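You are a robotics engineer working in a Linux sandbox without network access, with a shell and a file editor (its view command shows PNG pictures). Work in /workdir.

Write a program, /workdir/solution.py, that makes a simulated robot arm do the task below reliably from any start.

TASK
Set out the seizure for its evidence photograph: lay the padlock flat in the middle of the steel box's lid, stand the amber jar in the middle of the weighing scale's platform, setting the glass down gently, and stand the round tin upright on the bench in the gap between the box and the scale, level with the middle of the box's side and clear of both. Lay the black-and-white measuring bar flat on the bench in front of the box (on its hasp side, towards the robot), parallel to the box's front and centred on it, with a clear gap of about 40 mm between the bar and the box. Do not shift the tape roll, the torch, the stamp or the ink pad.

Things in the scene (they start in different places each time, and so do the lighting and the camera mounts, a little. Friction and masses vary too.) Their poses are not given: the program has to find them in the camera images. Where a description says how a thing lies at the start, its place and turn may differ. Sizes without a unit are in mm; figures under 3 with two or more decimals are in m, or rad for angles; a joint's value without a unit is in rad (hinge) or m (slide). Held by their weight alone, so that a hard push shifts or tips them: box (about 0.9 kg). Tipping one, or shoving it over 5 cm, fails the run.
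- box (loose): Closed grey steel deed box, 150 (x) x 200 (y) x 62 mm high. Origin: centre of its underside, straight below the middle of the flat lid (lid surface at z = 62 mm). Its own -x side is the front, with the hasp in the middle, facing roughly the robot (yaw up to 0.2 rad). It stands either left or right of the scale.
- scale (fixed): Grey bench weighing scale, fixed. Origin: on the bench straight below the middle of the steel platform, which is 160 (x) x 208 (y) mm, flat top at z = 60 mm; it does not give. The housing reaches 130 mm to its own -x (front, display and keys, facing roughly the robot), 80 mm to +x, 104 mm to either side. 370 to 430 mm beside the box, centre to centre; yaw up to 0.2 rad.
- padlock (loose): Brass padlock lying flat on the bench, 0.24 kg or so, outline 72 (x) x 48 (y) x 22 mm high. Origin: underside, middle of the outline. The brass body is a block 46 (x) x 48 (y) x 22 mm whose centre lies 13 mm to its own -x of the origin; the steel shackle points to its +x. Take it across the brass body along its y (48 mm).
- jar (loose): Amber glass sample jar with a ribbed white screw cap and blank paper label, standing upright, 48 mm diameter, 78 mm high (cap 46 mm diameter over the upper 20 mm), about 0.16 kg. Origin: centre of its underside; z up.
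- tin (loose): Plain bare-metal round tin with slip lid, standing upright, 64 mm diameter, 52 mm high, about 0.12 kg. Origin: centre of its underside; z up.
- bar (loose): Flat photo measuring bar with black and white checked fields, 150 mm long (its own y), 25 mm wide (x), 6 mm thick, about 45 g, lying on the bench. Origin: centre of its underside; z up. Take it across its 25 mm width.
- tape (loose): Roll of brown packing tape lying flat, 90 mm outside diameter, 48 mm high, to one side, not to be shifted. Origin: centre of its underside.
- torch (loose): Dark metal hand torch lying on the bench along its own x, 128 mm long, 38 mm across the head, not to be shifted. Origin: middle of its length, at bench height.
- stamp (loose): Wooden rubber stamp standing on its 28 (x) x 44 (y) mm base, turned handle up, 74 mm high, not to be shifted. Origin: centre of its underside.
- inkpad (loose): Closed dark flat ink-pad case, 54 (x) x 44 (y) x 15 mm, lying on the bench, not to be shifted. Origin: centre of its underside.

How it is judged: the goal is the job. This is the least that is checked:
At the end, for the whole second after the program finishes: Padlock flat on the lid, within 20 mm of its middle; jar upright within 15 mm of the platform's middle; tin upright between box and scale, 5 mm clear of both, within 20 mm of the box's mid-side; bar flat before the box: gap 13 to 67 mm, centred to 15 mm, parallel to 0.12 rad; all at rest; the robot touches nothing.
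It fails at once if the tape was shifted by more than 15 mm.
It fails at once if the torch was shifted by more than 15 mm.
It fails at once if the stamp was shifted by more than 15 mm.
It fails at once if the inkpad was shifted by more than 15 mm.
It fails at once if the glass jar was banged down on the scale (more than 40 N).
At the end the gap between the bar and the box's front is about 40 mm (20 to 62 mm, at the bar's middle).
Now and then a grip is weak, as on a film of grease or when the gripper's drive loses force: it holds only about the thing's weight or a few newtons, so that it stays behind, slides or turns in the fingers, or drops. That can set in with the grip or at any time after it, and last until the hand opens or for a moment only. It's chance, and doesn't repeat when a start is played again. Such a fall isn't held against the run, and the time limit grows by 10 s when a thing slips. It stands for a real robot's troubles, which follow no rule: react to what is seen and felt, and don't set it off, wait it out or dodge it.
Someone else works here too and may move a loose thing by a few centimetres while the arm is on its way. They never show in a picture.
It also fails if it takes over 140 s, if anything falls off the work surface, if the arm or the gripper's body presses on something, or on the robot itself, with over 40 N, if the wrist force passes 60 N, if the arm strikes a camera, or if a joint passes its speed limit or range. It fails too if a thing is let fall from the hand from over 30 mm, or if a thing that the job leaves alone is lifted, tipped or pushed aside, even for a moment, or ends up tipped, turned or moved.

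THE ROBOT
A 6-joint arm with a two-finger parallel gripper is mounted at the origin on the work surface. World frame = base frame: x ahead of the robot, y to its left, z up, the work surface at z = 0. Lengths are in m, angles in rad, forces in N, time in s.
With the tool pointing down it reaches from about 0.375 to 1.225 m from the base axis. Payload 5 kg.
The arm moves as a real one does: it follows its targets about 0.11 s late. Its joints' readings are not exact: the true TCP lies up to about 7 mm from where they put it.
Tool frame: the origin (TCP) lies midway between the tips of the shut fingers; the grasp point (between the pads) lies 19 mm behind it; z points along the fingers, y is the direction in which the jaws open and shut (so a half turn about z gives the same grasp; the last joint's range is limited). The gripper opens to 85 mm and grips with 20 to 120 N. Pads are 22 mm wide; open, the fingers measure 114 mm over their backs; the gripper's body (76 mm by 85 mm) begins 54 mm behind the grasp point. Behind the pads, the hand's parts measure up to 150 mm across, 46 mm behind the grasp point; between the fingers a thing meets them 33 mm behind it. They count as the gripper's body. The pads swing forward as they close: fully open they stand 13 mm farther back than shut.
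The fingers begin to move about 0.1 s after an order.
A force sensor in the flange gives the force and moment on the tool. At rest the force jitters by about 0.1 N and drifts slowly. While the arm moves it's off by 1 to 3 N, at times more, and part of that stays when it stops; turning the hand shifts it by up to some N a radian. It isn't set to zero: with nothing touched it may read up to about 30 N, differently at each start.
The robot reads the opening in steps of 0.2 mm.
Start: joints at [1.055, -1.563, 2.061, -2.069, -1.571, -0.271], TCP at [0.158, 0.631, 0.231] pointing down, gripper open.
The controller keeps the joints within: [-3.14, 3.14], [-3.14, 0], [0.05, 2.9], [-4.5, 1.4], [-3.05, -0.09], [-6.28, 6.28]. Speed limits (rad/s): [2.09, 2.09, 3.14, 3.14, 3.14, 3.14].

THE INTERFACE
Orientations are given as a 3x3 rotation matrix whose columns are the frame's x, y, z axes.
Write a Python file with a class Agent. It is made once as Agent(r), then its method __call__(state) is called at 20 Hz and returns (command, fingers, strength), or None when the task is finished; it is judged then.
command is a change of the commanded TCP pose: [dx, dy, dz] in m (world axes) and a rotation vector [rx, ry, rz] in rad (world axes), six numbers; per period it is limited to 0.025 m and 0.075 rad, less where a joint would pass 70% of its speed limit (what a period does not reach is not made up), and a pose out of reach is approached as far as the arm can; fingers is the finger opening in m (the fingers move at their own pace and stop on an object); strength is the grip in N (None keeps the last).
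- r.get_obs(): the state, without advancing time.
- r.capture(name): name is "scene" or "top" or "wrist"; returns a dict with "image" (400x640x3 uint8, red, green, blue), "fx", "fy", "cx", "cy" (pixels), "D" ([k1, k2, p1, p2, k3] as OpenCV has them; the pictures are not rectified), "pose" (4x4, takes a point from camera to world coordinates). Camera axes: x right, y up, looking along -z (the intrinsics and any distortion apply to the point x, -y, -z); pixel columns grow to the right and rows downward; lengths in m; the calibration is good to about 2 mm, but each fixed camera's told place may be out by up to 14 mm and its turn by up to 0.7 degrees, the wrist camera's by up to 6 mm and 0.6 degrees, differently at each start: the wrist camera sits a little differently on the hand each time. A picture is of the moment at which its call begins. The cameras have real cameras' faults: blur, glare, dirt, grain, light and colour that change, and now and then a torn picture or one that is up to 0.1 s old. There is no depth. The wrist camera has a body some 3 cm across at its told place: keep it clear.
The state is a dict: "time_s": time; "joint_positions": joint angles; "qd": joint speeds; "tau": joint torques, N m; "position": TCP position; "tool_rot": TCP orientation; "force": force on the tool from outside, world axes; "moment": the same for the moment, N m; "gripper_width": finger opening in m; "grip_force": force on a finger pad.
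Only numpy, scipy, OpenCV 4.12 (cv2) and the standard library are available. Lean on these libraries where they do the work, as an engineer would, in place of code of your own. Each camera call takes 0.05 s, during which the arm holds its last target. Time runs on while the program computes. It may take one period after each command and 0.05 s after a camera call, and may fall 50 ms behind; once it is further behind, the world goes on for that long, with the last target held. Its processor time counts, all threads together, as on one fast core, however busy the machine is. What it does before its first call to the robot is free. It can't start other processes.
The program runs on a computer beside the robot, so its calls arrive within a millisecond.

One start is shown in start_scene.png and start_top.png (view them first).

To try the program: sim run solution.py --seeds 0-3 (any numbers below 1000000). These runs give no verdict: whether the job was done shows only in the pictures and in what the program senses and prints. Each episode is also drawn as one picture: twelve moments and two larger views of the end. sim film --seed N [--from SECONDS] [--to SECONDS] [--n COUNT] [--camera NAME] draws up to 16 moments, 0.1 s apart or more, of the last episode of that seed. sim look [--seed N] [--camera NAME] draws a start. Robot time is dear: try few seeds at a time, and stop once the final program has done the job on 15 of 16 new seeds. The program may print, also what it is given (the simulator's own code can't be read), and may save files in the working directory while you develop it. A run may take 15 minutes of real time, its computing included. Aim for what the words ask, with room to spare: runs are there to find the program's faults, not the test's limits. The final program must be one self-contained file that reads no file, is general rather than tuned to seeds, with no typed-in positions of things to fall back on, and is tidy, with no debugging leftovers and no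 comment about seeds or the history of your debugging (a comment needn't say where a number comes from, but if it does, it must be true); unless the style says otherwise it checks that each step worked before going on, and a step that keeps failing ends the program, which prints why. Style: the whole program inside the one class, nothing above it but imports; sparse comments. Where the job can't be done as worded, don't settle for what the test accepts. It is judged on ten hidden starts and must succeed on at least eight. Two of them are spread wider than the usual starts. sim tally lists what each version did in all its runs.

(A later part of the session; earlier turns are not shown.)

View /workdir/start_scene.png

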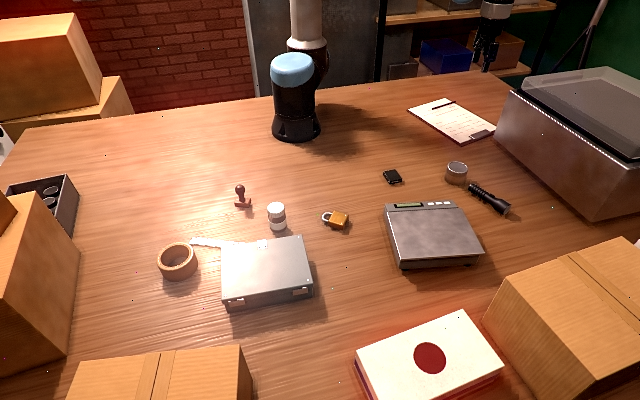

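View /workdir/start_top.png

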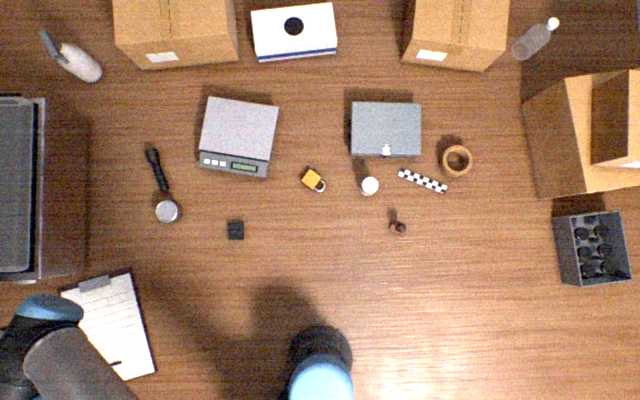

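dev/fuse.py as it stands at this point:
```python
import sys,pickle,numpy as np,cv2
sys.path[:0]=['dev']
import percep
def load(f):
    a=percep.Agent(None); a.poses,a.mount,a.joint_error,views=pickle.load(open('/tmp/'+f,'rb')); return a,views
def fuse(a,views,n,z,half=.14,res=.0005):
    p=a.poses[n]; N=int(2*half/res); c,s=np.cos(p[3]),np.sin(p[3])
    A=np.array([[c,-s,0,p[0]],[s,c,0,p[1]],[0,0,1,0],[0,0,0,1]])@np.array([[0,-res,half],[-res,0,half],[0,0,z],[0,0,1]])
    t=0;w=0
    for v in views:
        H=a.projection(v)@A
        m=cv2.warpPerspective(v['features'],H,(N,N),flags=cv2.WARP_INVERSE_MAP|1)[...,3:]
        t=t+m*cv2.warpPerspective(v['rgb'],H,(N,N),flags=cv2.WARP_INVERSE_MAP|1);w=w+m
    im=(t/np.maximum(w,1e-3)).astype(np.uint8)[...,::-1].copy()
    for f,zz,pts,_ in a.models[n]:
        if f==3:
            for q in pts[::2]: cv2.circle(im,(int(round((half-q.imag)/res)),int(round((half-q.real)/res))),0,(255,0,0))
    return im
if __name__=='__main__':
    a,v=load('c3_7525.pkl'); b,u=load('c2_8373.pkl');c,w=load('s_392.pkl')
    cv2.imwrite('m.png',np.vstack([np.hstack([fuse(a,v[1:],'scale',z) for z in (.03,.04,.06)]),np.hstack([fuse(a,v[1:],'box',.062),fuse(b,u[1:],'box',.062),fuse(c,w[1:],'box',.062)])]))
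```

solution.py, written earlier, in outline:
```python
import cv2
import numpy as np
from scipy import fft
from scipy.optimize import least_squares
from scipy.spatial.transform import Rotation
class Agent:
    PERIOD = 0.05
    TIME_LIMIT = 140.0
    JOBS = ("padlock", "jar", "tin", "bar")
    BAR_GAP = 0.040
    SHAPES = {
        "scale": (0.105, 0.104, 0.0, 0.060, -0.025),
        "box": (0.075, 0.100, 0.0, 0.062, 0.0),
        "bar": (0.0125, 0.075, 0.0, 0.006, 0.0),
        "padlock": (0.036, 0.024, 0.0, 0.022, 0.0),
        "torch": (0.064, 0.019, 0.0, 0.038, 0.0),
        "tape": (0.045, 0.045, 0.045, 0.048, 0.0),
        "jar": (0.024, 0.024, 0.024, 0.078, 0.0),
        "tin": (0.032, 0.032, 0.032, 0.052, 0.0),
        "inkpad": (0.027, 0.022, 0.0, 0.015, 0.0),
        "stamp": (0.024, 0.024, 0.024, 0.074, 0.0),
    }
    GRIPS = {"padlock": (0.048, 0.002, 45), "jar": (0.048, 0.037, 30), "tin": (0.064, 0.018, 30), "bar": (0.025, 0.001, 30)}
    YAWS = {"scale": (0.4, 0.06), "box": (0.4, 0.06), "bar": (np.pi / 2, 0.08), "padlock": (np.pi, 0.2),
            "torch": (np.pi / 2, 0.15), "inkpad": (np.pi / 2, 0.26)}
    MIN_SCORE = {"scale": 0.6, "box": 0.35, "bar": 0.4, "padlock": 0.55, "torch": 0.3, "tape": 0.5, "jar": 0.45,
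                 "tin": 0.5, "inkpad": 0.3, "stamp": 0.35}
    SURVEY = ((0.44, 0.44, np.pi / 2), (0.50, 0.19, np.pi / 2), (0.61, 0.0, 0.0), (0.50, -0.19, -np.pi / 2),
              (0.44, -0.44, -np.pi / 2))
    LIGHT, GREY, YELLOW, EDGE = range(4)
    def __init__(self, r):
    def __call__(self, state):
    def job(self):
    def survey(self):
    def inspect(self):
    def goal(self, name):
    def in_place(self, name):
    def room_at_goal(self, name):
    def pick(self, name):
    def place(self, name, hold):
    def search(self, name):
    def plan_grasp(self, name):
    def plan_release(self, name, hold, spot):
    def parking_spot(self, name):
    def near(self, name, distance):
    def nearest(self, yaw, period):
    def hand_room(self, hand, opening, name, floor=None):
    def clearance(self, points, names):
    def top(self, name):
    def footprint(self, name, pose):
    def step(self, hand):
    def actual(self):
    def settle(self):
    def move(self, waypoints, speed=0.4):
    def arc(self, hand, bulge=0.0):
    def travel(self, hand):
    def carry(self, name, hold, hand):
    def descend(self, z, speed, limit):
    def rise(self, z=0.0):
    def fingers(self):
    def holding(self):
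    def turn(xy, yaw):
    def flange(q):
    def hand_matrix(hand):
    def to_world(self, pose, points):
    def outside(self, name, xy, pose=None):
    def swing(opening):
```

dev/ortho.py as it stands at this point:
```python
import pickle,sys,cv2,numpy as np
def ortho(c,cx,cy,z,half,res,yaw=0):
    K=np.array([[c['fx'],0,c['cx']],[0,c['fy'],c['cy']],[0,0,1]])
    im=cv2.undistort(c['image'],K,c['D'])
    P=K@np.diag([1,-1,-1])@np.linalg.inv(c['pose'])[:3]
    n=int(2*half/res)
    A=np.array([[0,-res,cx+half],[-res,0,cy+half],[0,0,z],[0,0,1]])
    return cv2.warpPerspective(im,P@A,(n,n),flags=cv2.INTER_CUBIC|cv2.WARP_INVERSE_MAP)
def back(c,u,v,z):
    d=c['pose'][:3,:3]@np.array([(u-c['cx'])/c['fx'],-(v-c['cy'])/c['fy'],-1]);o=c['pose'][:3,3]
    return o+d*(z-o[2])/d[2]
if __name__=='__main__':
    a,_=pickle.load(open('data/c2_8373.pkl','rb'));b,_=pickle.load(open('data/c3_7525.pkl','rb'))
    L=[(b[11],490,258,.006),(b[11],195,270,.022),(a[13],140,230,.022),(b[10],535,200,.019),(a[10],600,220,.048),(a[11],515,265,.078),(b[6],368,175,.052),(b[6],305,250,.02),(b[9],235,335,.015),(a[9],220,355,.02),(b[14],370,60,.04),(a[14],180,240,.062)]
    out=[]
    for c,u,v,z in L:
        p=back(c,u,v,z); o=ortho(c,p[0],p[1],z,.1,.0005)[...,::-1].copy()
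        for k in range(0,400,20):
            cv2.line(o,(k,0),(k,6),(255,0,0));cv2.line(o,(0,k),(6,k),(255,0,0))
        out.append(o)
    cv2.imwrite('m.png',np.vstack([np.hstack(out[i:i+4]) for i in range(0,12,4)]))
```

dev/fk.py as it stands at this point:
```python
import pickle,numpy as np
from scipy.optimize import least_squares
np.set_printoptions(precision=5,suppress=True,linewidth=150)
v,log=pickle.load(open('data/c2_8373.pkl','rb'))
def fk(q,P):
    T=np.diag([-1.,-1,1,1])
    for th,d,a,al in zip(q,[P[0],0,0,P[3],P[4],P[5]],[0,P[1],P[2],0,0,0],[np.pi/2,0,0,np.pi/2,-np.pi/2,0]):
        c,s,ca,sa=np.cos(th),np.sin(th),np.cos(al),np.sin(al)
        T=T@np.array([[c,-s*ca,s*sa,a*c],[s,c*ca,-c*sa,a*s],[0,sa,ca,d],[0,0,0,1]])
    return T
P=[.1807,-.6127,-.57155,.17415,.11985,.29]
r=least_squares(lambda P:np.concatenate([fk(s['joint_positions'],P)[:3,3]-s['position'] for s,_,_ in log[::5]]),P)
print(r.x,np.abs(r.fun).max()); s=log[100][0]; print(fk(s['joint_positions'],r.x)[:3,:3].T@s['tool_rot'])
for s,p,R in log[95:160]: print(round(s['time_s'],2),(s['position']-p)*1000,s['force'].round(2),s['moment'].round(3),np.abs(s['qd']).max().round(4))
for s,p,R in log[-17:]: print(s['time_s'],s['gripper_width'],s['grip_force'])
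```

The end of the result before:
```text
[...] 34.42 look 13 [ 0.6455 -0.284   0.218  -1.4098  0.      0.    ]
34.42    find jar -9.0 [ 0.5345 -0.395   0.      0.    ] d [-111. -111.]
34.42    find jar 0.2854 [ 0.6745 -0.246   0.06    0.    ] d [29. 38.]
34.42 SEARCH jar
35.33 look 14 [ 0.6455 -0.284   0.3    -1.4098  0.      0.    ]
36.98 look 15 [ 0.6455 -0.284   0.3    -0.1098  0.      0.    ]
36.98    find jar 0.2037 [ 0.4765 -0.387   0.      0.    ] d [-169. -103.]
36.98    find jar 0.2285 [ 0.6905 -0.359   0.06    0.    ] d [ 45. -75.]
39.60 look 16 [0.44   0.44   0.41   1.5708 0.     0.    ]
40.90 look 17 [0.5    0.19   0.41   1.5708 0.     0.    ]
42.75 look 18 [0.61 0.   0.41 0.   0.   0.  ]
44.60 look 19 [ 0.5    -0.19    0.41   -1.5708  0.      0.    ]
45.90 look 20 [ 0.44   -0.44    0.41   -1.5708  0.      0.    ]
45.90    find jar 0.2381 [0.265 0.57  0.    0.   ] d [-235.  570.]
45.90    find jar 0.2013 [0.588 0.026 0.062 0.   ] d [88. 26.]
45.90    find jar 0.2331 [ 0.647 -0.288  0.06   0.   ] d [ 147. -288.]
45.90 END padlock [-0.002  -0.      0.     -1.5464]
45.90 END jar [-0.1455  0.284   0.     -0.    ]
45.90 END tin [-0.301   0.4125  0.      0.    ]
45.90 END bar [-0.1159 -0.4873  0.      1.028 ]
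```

```bash
cd /workdir; cat > dev/show.py <<'E'
import sys,pickle,numpy as np,cv2
sys.path[:0]=['.']
import solution
cv2.setNumThreads(1)
class R:
    def capture(s,n): return s.l.pop(0)
    def get_obs(s): return s.st
def load(tag):
    L,V,m,j=pickle.load(open(f'runs/{tag}.pkl','rb'))
    r=R(); r.st=L[0][0]; a=solution.Agent(r); a.mount,a.joint_error=m,j
    def view(i):
        r.l=list(V[i]['shots']); r.st=V[i]['st']; a.held=V[i]['held']; a.poses={k:p.copy() for k,p in V[i]['poses'].items()}
        v=a.look(V[i]['name']); c=V[i]['shots'][0]
        v['rgb']=cv2.undistort(c['image'],v['K']@np.diag([1,-1,-1]),c['D']); return v
    return a,view,L,V
def draw(a,v,poses):
    im=v['rgb'][...,::-1].copy(); M=a.projection(v)
    m=v['features'][...,3]<.5; im[m]=(im[m]*.6+np.array([60,0,0])).astype(np.uint8)
    for n,p in poses.items():
        for f,z,pts,w in a.models[n]:
            if f==3:
                for u in a.project(M,a.to_world(p,np.c_[pts.real,pts.imag,0*pts.real+z])):
                    if abs(u).max()<2000: cv2.circle(im,tuple(int(round(k)) for k in u),0,(0,0,255))
    return im
if __name__=='__main__':
    a,view,L,V=load(sys.argv[1]); im=[]
    for i in eval(sys.argv[2]):
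        v=view(i); j=i+1
        while j<len(V)-1 and not V[j]['poses']: j+=1
        im.append(draw(a,v,V[min(j,len(V)-1)]['poses'])); cv2.putText(im[-1],str(i),(10,25),0,.8,(255,0,0),2)
    while len(im)%3: im.append(im[0]*0)
    cv2.imwrite('m.png',np.vstack([np.hstack(im[i:i+3]) for i in range(0,len(im),3)]))
E
python3 dev/show.py 8373 'range(3,15)'; python3 - <<'E'
import pickle,numpy as np
np.set_printoptions(precision=2,suppress=True)
L=pickle.load(open('/workdir/runs/8373.pkl','rb'))[0]
for st,at,o,h,p in L:
    t=st['time_s']
    if 14<t<16.5 or 20.4<t<21.8 or 32.0<t<33.5: print(round(t,2),round(at[2]*1000,1),round(p[2]*1000,2),st['force'],st['gripper_width'],round(st['grip_force'],1))
E
```

View /workdir/m.png

```text
14.17 42.0 42.07 [ 10.19   4.37 -25.46] 0.084994 0.0
14.22 42.0 42.05 [ 10.54   3.8  -26.36] 0.084994 0.0
14.27 42.0 42.06 [ 10.08   3.39 -26.37] 0.079352 0.0
14.32 42.0 42.04 [ 10.18   3.88 -26.09] 0.0728 0.0
14.37 42.0 42.03 [ 10.33   3.71 -26.42] 0.07007000000000001 0.0
14.42 42.0 42.03 [ 10.65   3.79 -26.2 ] 0.07007000000000001 0.0
14.47 39.5 42.03 [ 10.62   3.26 -26.33] 0.07007000000000001 0.0
14.52 37.0 41.97 [ 10.34   3.55 -25.78] 0.07007000000000001 0.0
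14.57 34.5 41.11 [ 10.51   2.97 -25.6 ] 0.07007000000000001 0.0
14.62 32.0 39.25 [ 10.63   3.19 -26.18] 0.07007000000000001 0.0
14.67 29.5 36.97 [ 10.82   4.   -26.04] 0.07007000000000001 0.0
14.72 27.0 34.53 [ 10.41   3.41 -26.19] 0.07007000000000001 0.0
14.77 24.5 32.03 [ 11.07   4.32 -25.52] 0.07007000000000001 0.0
14.82 22.0 29.53 [ 10.36   3.78 -25.86] 0.07007000000000001 0.0
14.87 19.5 27.02 [ 10.27   3.32 -26.99] 0.07007000000000001 0.0
14.92 17.0 24.53 [ 10.85   2.94 -27.04] 0.07007000000000001 0.0
14.97 14.5 22.03 [ 10.15   3.78 -25.8 ] 0.07007000000000001 0.0
15.02 12.0 19.53 [ 10.22   3.23 -26.91] 0.07007000000000001 0.0
15.07 10.0 17.03 [ 10.29   3.83 -25.73] 0.07007000000000001 0.0
15.12 10.0 14.54 [ 10.39   4.02 -26.16] 0.07007000000000001 0.0
15.17 10.0 12.27 [  9.76   3.98 -26.8 ] 0.07007000000000001 0.0
15.22 10.0 10.87 [ 10.85   3.55 -26.74] 0.07007000000000001 0.0
15.27 9.0 10.25 [ 10.81   3.5  -26.36] 0.07007000000000001 0.0
15.32 8.0 10.03 [ 10.88   3.31 -25.99] 0.07007000000000001 0.0
15.37 7.0 9.65 [ 10.73   3.49 -26.48] 0.07007000000000001 0.0
15.42 6.0 8.92 [  9.96   3.31 -26.  ] 0.07007000000000001 0.0
15.47 5.0 8.01 [ 10.39   3.67 -26.56] 0.07007000000000001 0.0
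15.52 4.0 7.03 [  9.83   3.12 -26.22] 0.07007000000000001 0.0
15.57 3.0 6.04 [ 11.15   3.2  -26.46] 0.07007000000000001 0.0
15.62 2.0 5.04 [ 12.04   3.48 -25.72] 0.07007000000000001 0.0
15.67 2.0 4.04 [ 11.75   3.86 -26.98] 0.07007000000000001 0.0
15.72 2.0 3.07 [ 11.71   4.28 -26.17] 0.07007000000000001 0.0
15.77 2.0 2.41 [ 11.16   3.86 -26.49] 0.07007000000000001 0.0
15.82 2.0 2.13 [ 10.8    3.95 -26.52] 0.07007000000000001 0.0
15.87 2.0 2.05 [ 10.58   4.27 -26.5 ] 0.07007000000000001 0.0
15.92 2.0 2.03 [ 10.53   4.   -26.54] 0.07007000000000001 0.0
15.97 2.0 2.03 [ 10.76   4.28 -26.66] 0.064246 0.0
16.02 2.0 2.03 [ 10.61   4.28 -26.57] 0.056966 0.0
16.07 2.0 2.05 [ 11.7    3.91 -25.64] 0.049504 0.0
16.12 2.0 2.32 [  9.1    4.63 -21.24] 0.047138 46.9
16.17 2.0 2.32 [ 10.17   4.44 -20.17] 0.047138 47.0
16.22 2.0 2.31 [ 10.14   4.46 -20.06] 0.047138 47.0
16.27 3.0 2.32 [ 10.2    4.1  -20.07] 0.047138 47.0
16.32 5.0 2.34 [ 11.45   4.82 -23.93] 0.047138 46.6
16.37 8.0 2.53 [ 10.09   3.51 -29.43] 0.047138 46.5
16.42 12.0 3.48 [ 10.12   3.22 -29.93] 0.047138 46.5
16.47 17.0 5.43 [ 10.61   3.59 -29.78] 0.047138 46.5
20.43 69.2 71.65 [  6.48   2.22 -28.96] 0.047138 46.5
20.48 68.4 70.85 [  6.7    2.54 -28.6 ] 0.047138 46.5
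20.52 67.6 70.05 [  6.57   2.07 -28.51] 0.047138 46.5
20.57 66.8 69.24 [  6.57   2.61 -28.54] 0.047138 46.5
20.62 66.0 68.46 [  6.51   2.79 -29.08] 0.047138 46.5
20.68 65.2 67.65 [  6.59   2.68 -29.1 ] 0.047138 46.5
20.73 64.4 66.86 [  6.02   3.09 -28.94] 0.047138 46.5
20.77 63.6 66.06 [  5.68   2.68 -28.29] 0.047138 46.5
20.82 65.6 65.63 [ 1.93  2.39 -8.99] 0.047138 48.8
20.88 65.6 65.56 [ 1.9   2.59 -2.81] 0.047138 49.6
20.93 65.6 65.76 [  6.55   2.66 -23.66] 0.047138 47.3
20.98 65.9 65.86 [  6.38   2.62 -26.32] 0.047138 46.9
21.02 65.9 65.9 [  6.08   3.05 -26.55] 0.047138 46.9
21.07 65.9 65.97 [  6.32   2.68 -28.05] 0.047138 46.7
21.12 65.9 66.0 [  5.82   2.65 -28.38] 0.047138 46.6
21.18 65.9 66.01 [  5.68   2.64 -28.24] 0.047138 46.6
21.23 65.9 66.0 [  6.27   2.47 -28.42] 0.047138 46.6
21.27 65.9 66.0 [  6.04   2.9  -28.11] 0.047138 46.6
21.32 65.9 65.98 [  6.07   2.62 -28.12] 0.047138 46.6
21.38 65.9 66.01 [  5.79   2.68 -25.43] 0.052962 0.0
21.43 65.9 66.06 [  6.28   3.06 -26.03] 0.060242000000000004 0.0
21.48 65.9 66.07 [  5.95   3.03 -25.89] 0.06697600000000001 0.0
21.52 68.0 66.08 [  6.13   3.23 -26.22] 0.067886 0.0
21.57 72.2 66.12 [  6.28   3.17 -26.67] 0.068068 0.0
21.62 78.4 66.84 [  6.2    2.69 -27.62] 0.068068 0.0
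21.68 86.8 69.07 [  5.84   2.95 -28.43] 0.068068 0.0
21.73 97.2 73.22 [  6.1    2.8  -27.66] 0.068068 0.0
21.77 109.7 79.42 [  6.37   3.66 -28.53] 0.068068 0.0
32.02 103.0 105.46 [  8.46   3.23 -27.77] 0.046956000000000005 31.1
32.08 102.2 104.66 [  8.69   2.96 -27.83] 0.046956000000000005 31.1
32.12 101.4 103.86 [  8.45   2.88 -27.86] 0.046956000000000005 31.1
32.17 100.6 103.06 [  8.05   2.53 -27.59] 0.046956000000000005 31.1
32.23 99.8 102.26 [  7.97   3.   -28.11] 0.046956000000000005 31.1
32.27 99.0 101.46 [  8.25   2.7  -28.45] 0.046956000000000005 31.1
32.33 98.2 100.67 [  7.98   2.63 -28.5 ] 0.046956000000000005 31.1
32.38 97.4 99.86 [  8.16   2.9  -27.75] 0.046956000000000005 31.1
32.42 96.6 99.06 [  8.57   2.83 -28.39] 0.046956000000000005 31.1
32.48 98.7 98.68 [  5.06   5.21 -10.32] 0.046956000000000005 32.8
32.52 98.7 98.61 [ 4.61  5.57 -4.91] 0.046956000000000005 33.3
32.58 98.7 98.84 [  9.3    1.67 -24.28] 0.046956000000000005 31.5
32.62 99.0 98.9 [  8.23   2.   -26.71] 0.046956000000000005 31.3
32.67 99.0 98.92 [  8.48   1.87 -27.05] 0.046956000000000005 31.2
32.73 99.0 98.96 [  8.38   2.47 -27.67] 0.046956000000000005 31.2
32.77 99.0 99.01 [  8.27   2.48 -27.44] 0.046956000000000005 31.2
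32.83 99.0 99.03 [  8.1    2.29 -27.7 ] 0.046956000000000005 31.2
32.88 99.0 99.05 [  8.07   2.35 -27.85] 0.046956000000000005 31.2
32.92 99.0 99.04 [  7.86   2.3  -27.75] 0.046956000000000005 31.2
32.98 99.0 99.02 [  7.91   2.55 -27.68] 0.046956000000000005 31.2
33.02 99.0 99.04 [  8.14   2.72 -25.89] 0.052962 0.0
33.08 99.0 99.11 [  8.31   2.61 -25.71] 0.06006 0.0
33.12 99.0 99.13 [  7.86   2.88 -25.66] 0.06697600000000001 0.0
33.17 101.1 99.14 [  8.17   2.69 -25.93] 0.067886 0.0
33.23 105.2 99.18 [  8.52   2.69 -26.38] 0.068068 0.0
33.27 111.5 99.88 [  9.51   3.09 -27.23] 0.068068 0.0
33.33 119.8 102.1 [  9.51   2.88 -28.13] 0.068068 0.0
33.38 130.2 106.23 [  7.84   3.08 -27.39] 0.068068 0.0
33.42 142.7 112.44 [  8.32   2.49 -27.71] 0.068068 0.0
33.48 155.2 120.72 [  8.19   3.85 -27.95] 0.068068 0.0
```

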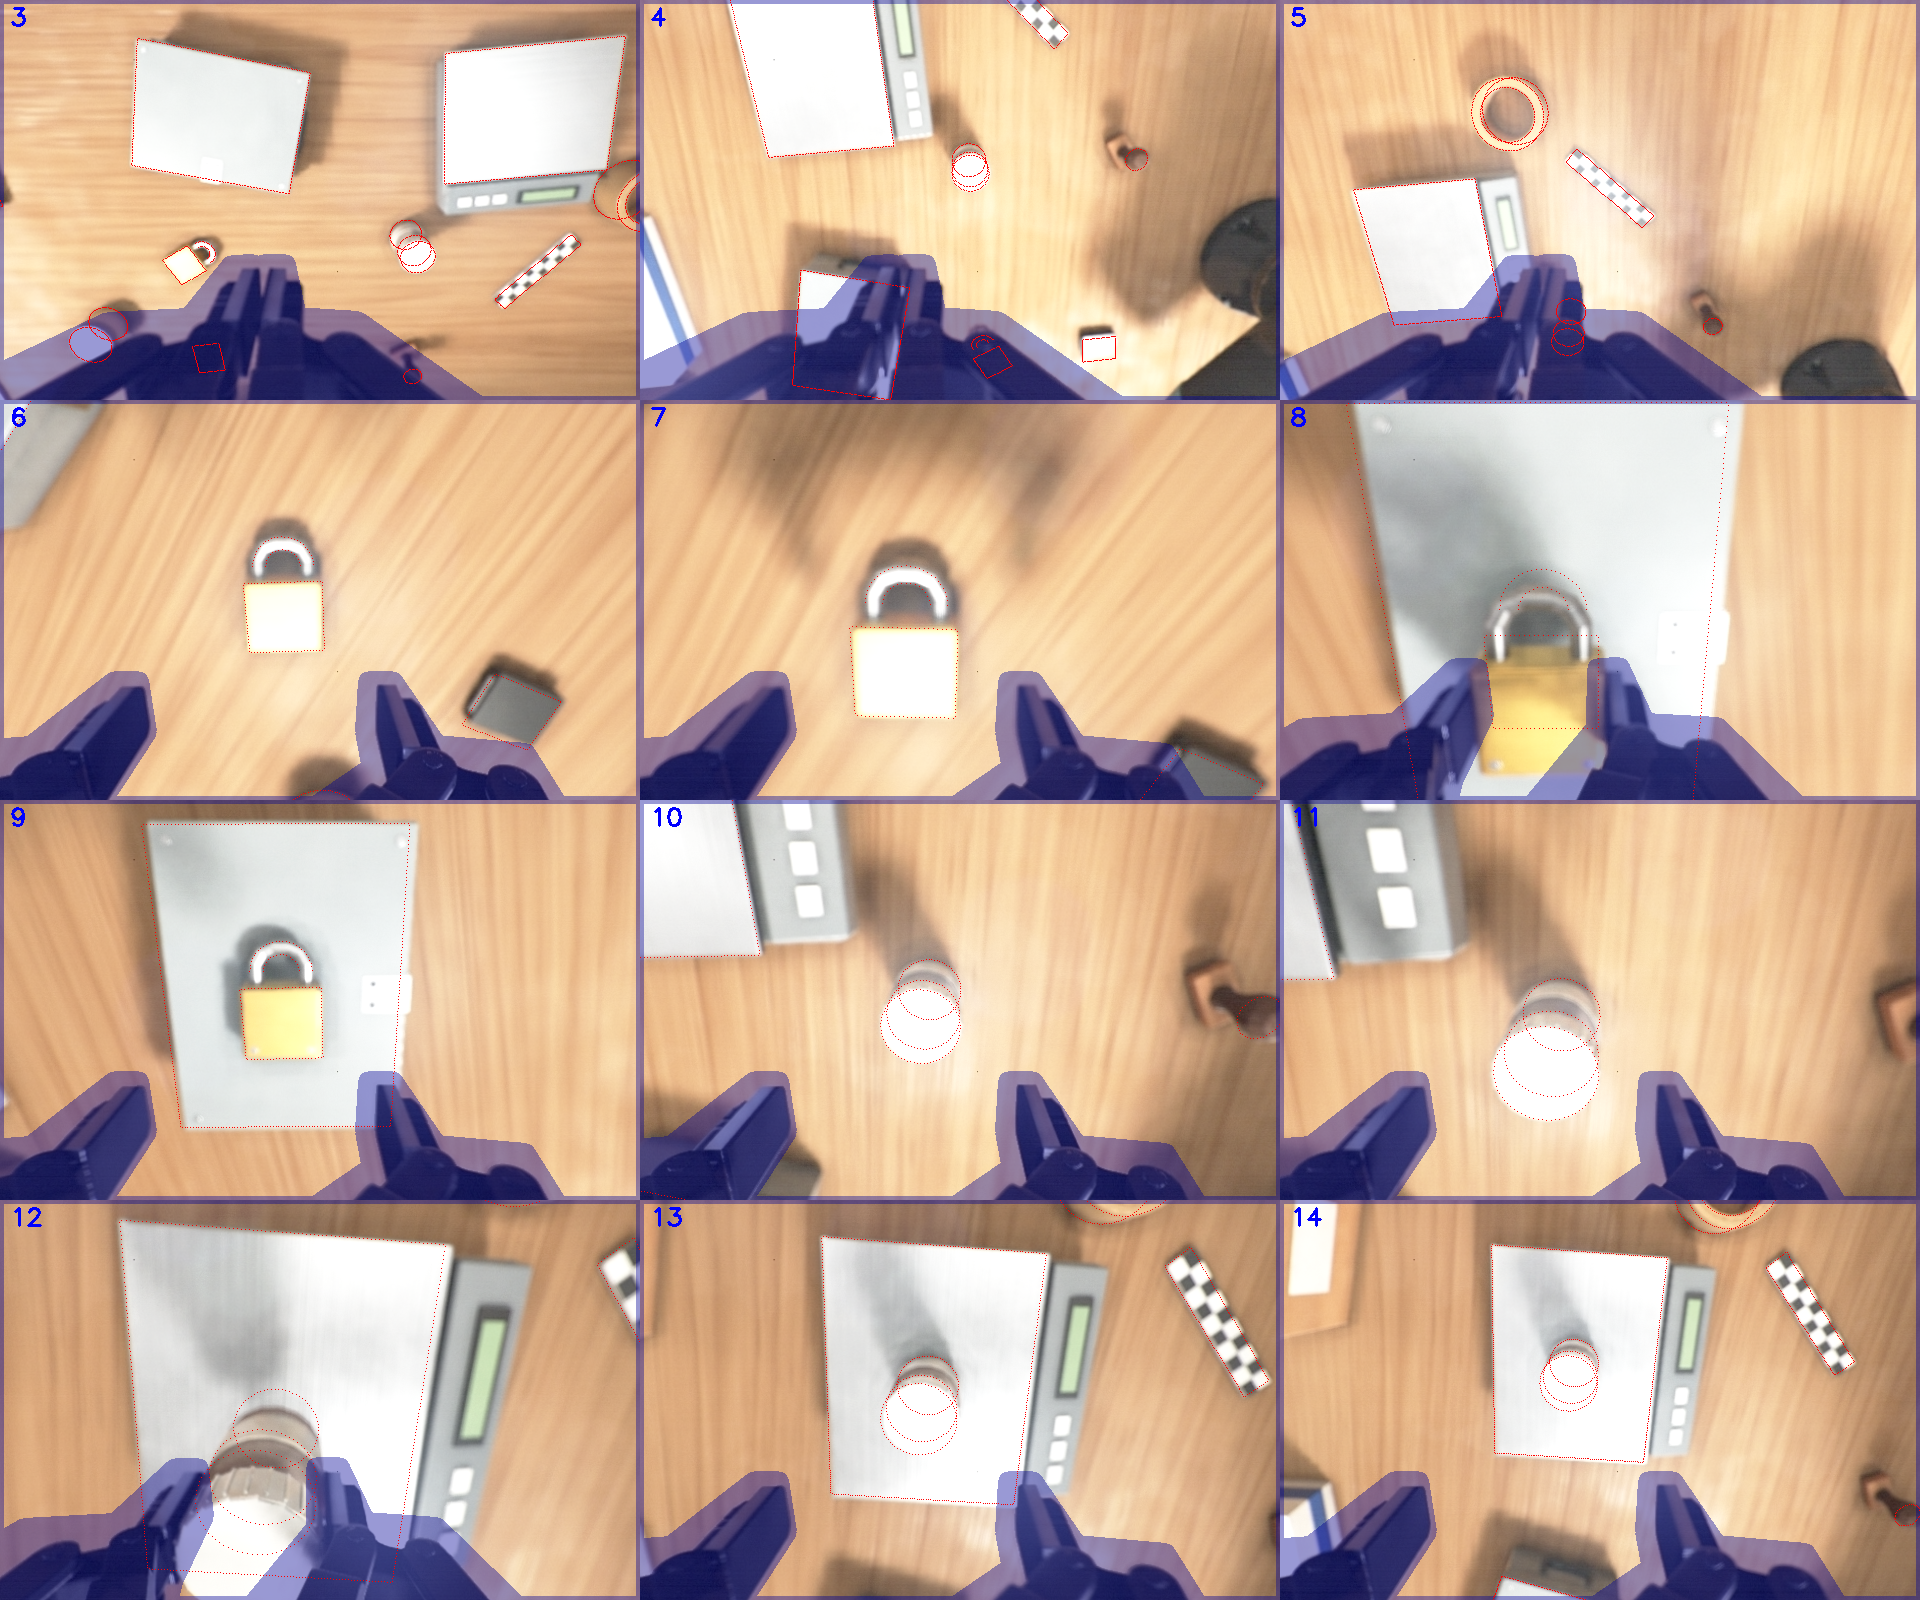

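```bash
cd /workdir; cat > dev/unwrap.py <<'E'
import sys; sys.path[:0]=['dev']
from show import *
import fuse as F
def unwrap(a,v,p,r,h):
    M=a.projection(v); cam=-np.linalg.solve(M[:,:3],M[:,3]); d=cam[:2]-p[:2]; a0=np.arctan2(d[1],d[0])
    z,u=np.mgrid[h+.01:-.01:-.00025,-.04:.04:.00025]
    th=a0+np.arcsin(np.clip(u/r,-1,1)); ex=u-np.clip(u,-r,r)
    P=np.stack([p[0]+r*np.cos(th)-ex*np.sin(a0),p[1]+r*np.sin(th)+ex*np.cos(a0),p[2]+z],-1)
    im=cv2.remap(v['rgb'],a.project(M,P).astype(np.float32),None,2)[...,::-1].copy()
    for k in range(0,90,10):
        y=int((h+.01-k/1000)/.00025); cv2.line(im,(0,y),(20,y),(0,0,255)); cv2.putText(im,str(k),(22,y),0,.4,(0,0,255))
    return im
a,view,L,V=load('8373')
o=[unwrap(a,view(i),V[j]['poses']['jar'],.024,.078) for i,j in ((11,12),(13,14),(14,14))]
b,v=F.load('c3_7525.pkl'); o.append(unwrap(b,v[3],b.poses['jar'],.024,.078));o.append(unwrap(b,v[4],b.poses['jar'],.024,.078))
b,v=F.load('c2_8373.pkl'); o.append(unwrap(b,v[6],b.poses['jar'],.024,.078))
cv2.imwrite('m.png',np.hstack(o))
E
python3 dev/unwrap.py
```

View /workdir/m.png

```text
[ WARN:0@1.278] global loadsave.cpp:1063 imwrite_ Unsupported depth image for selected encoder is fallbacked to CV_8U.
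```

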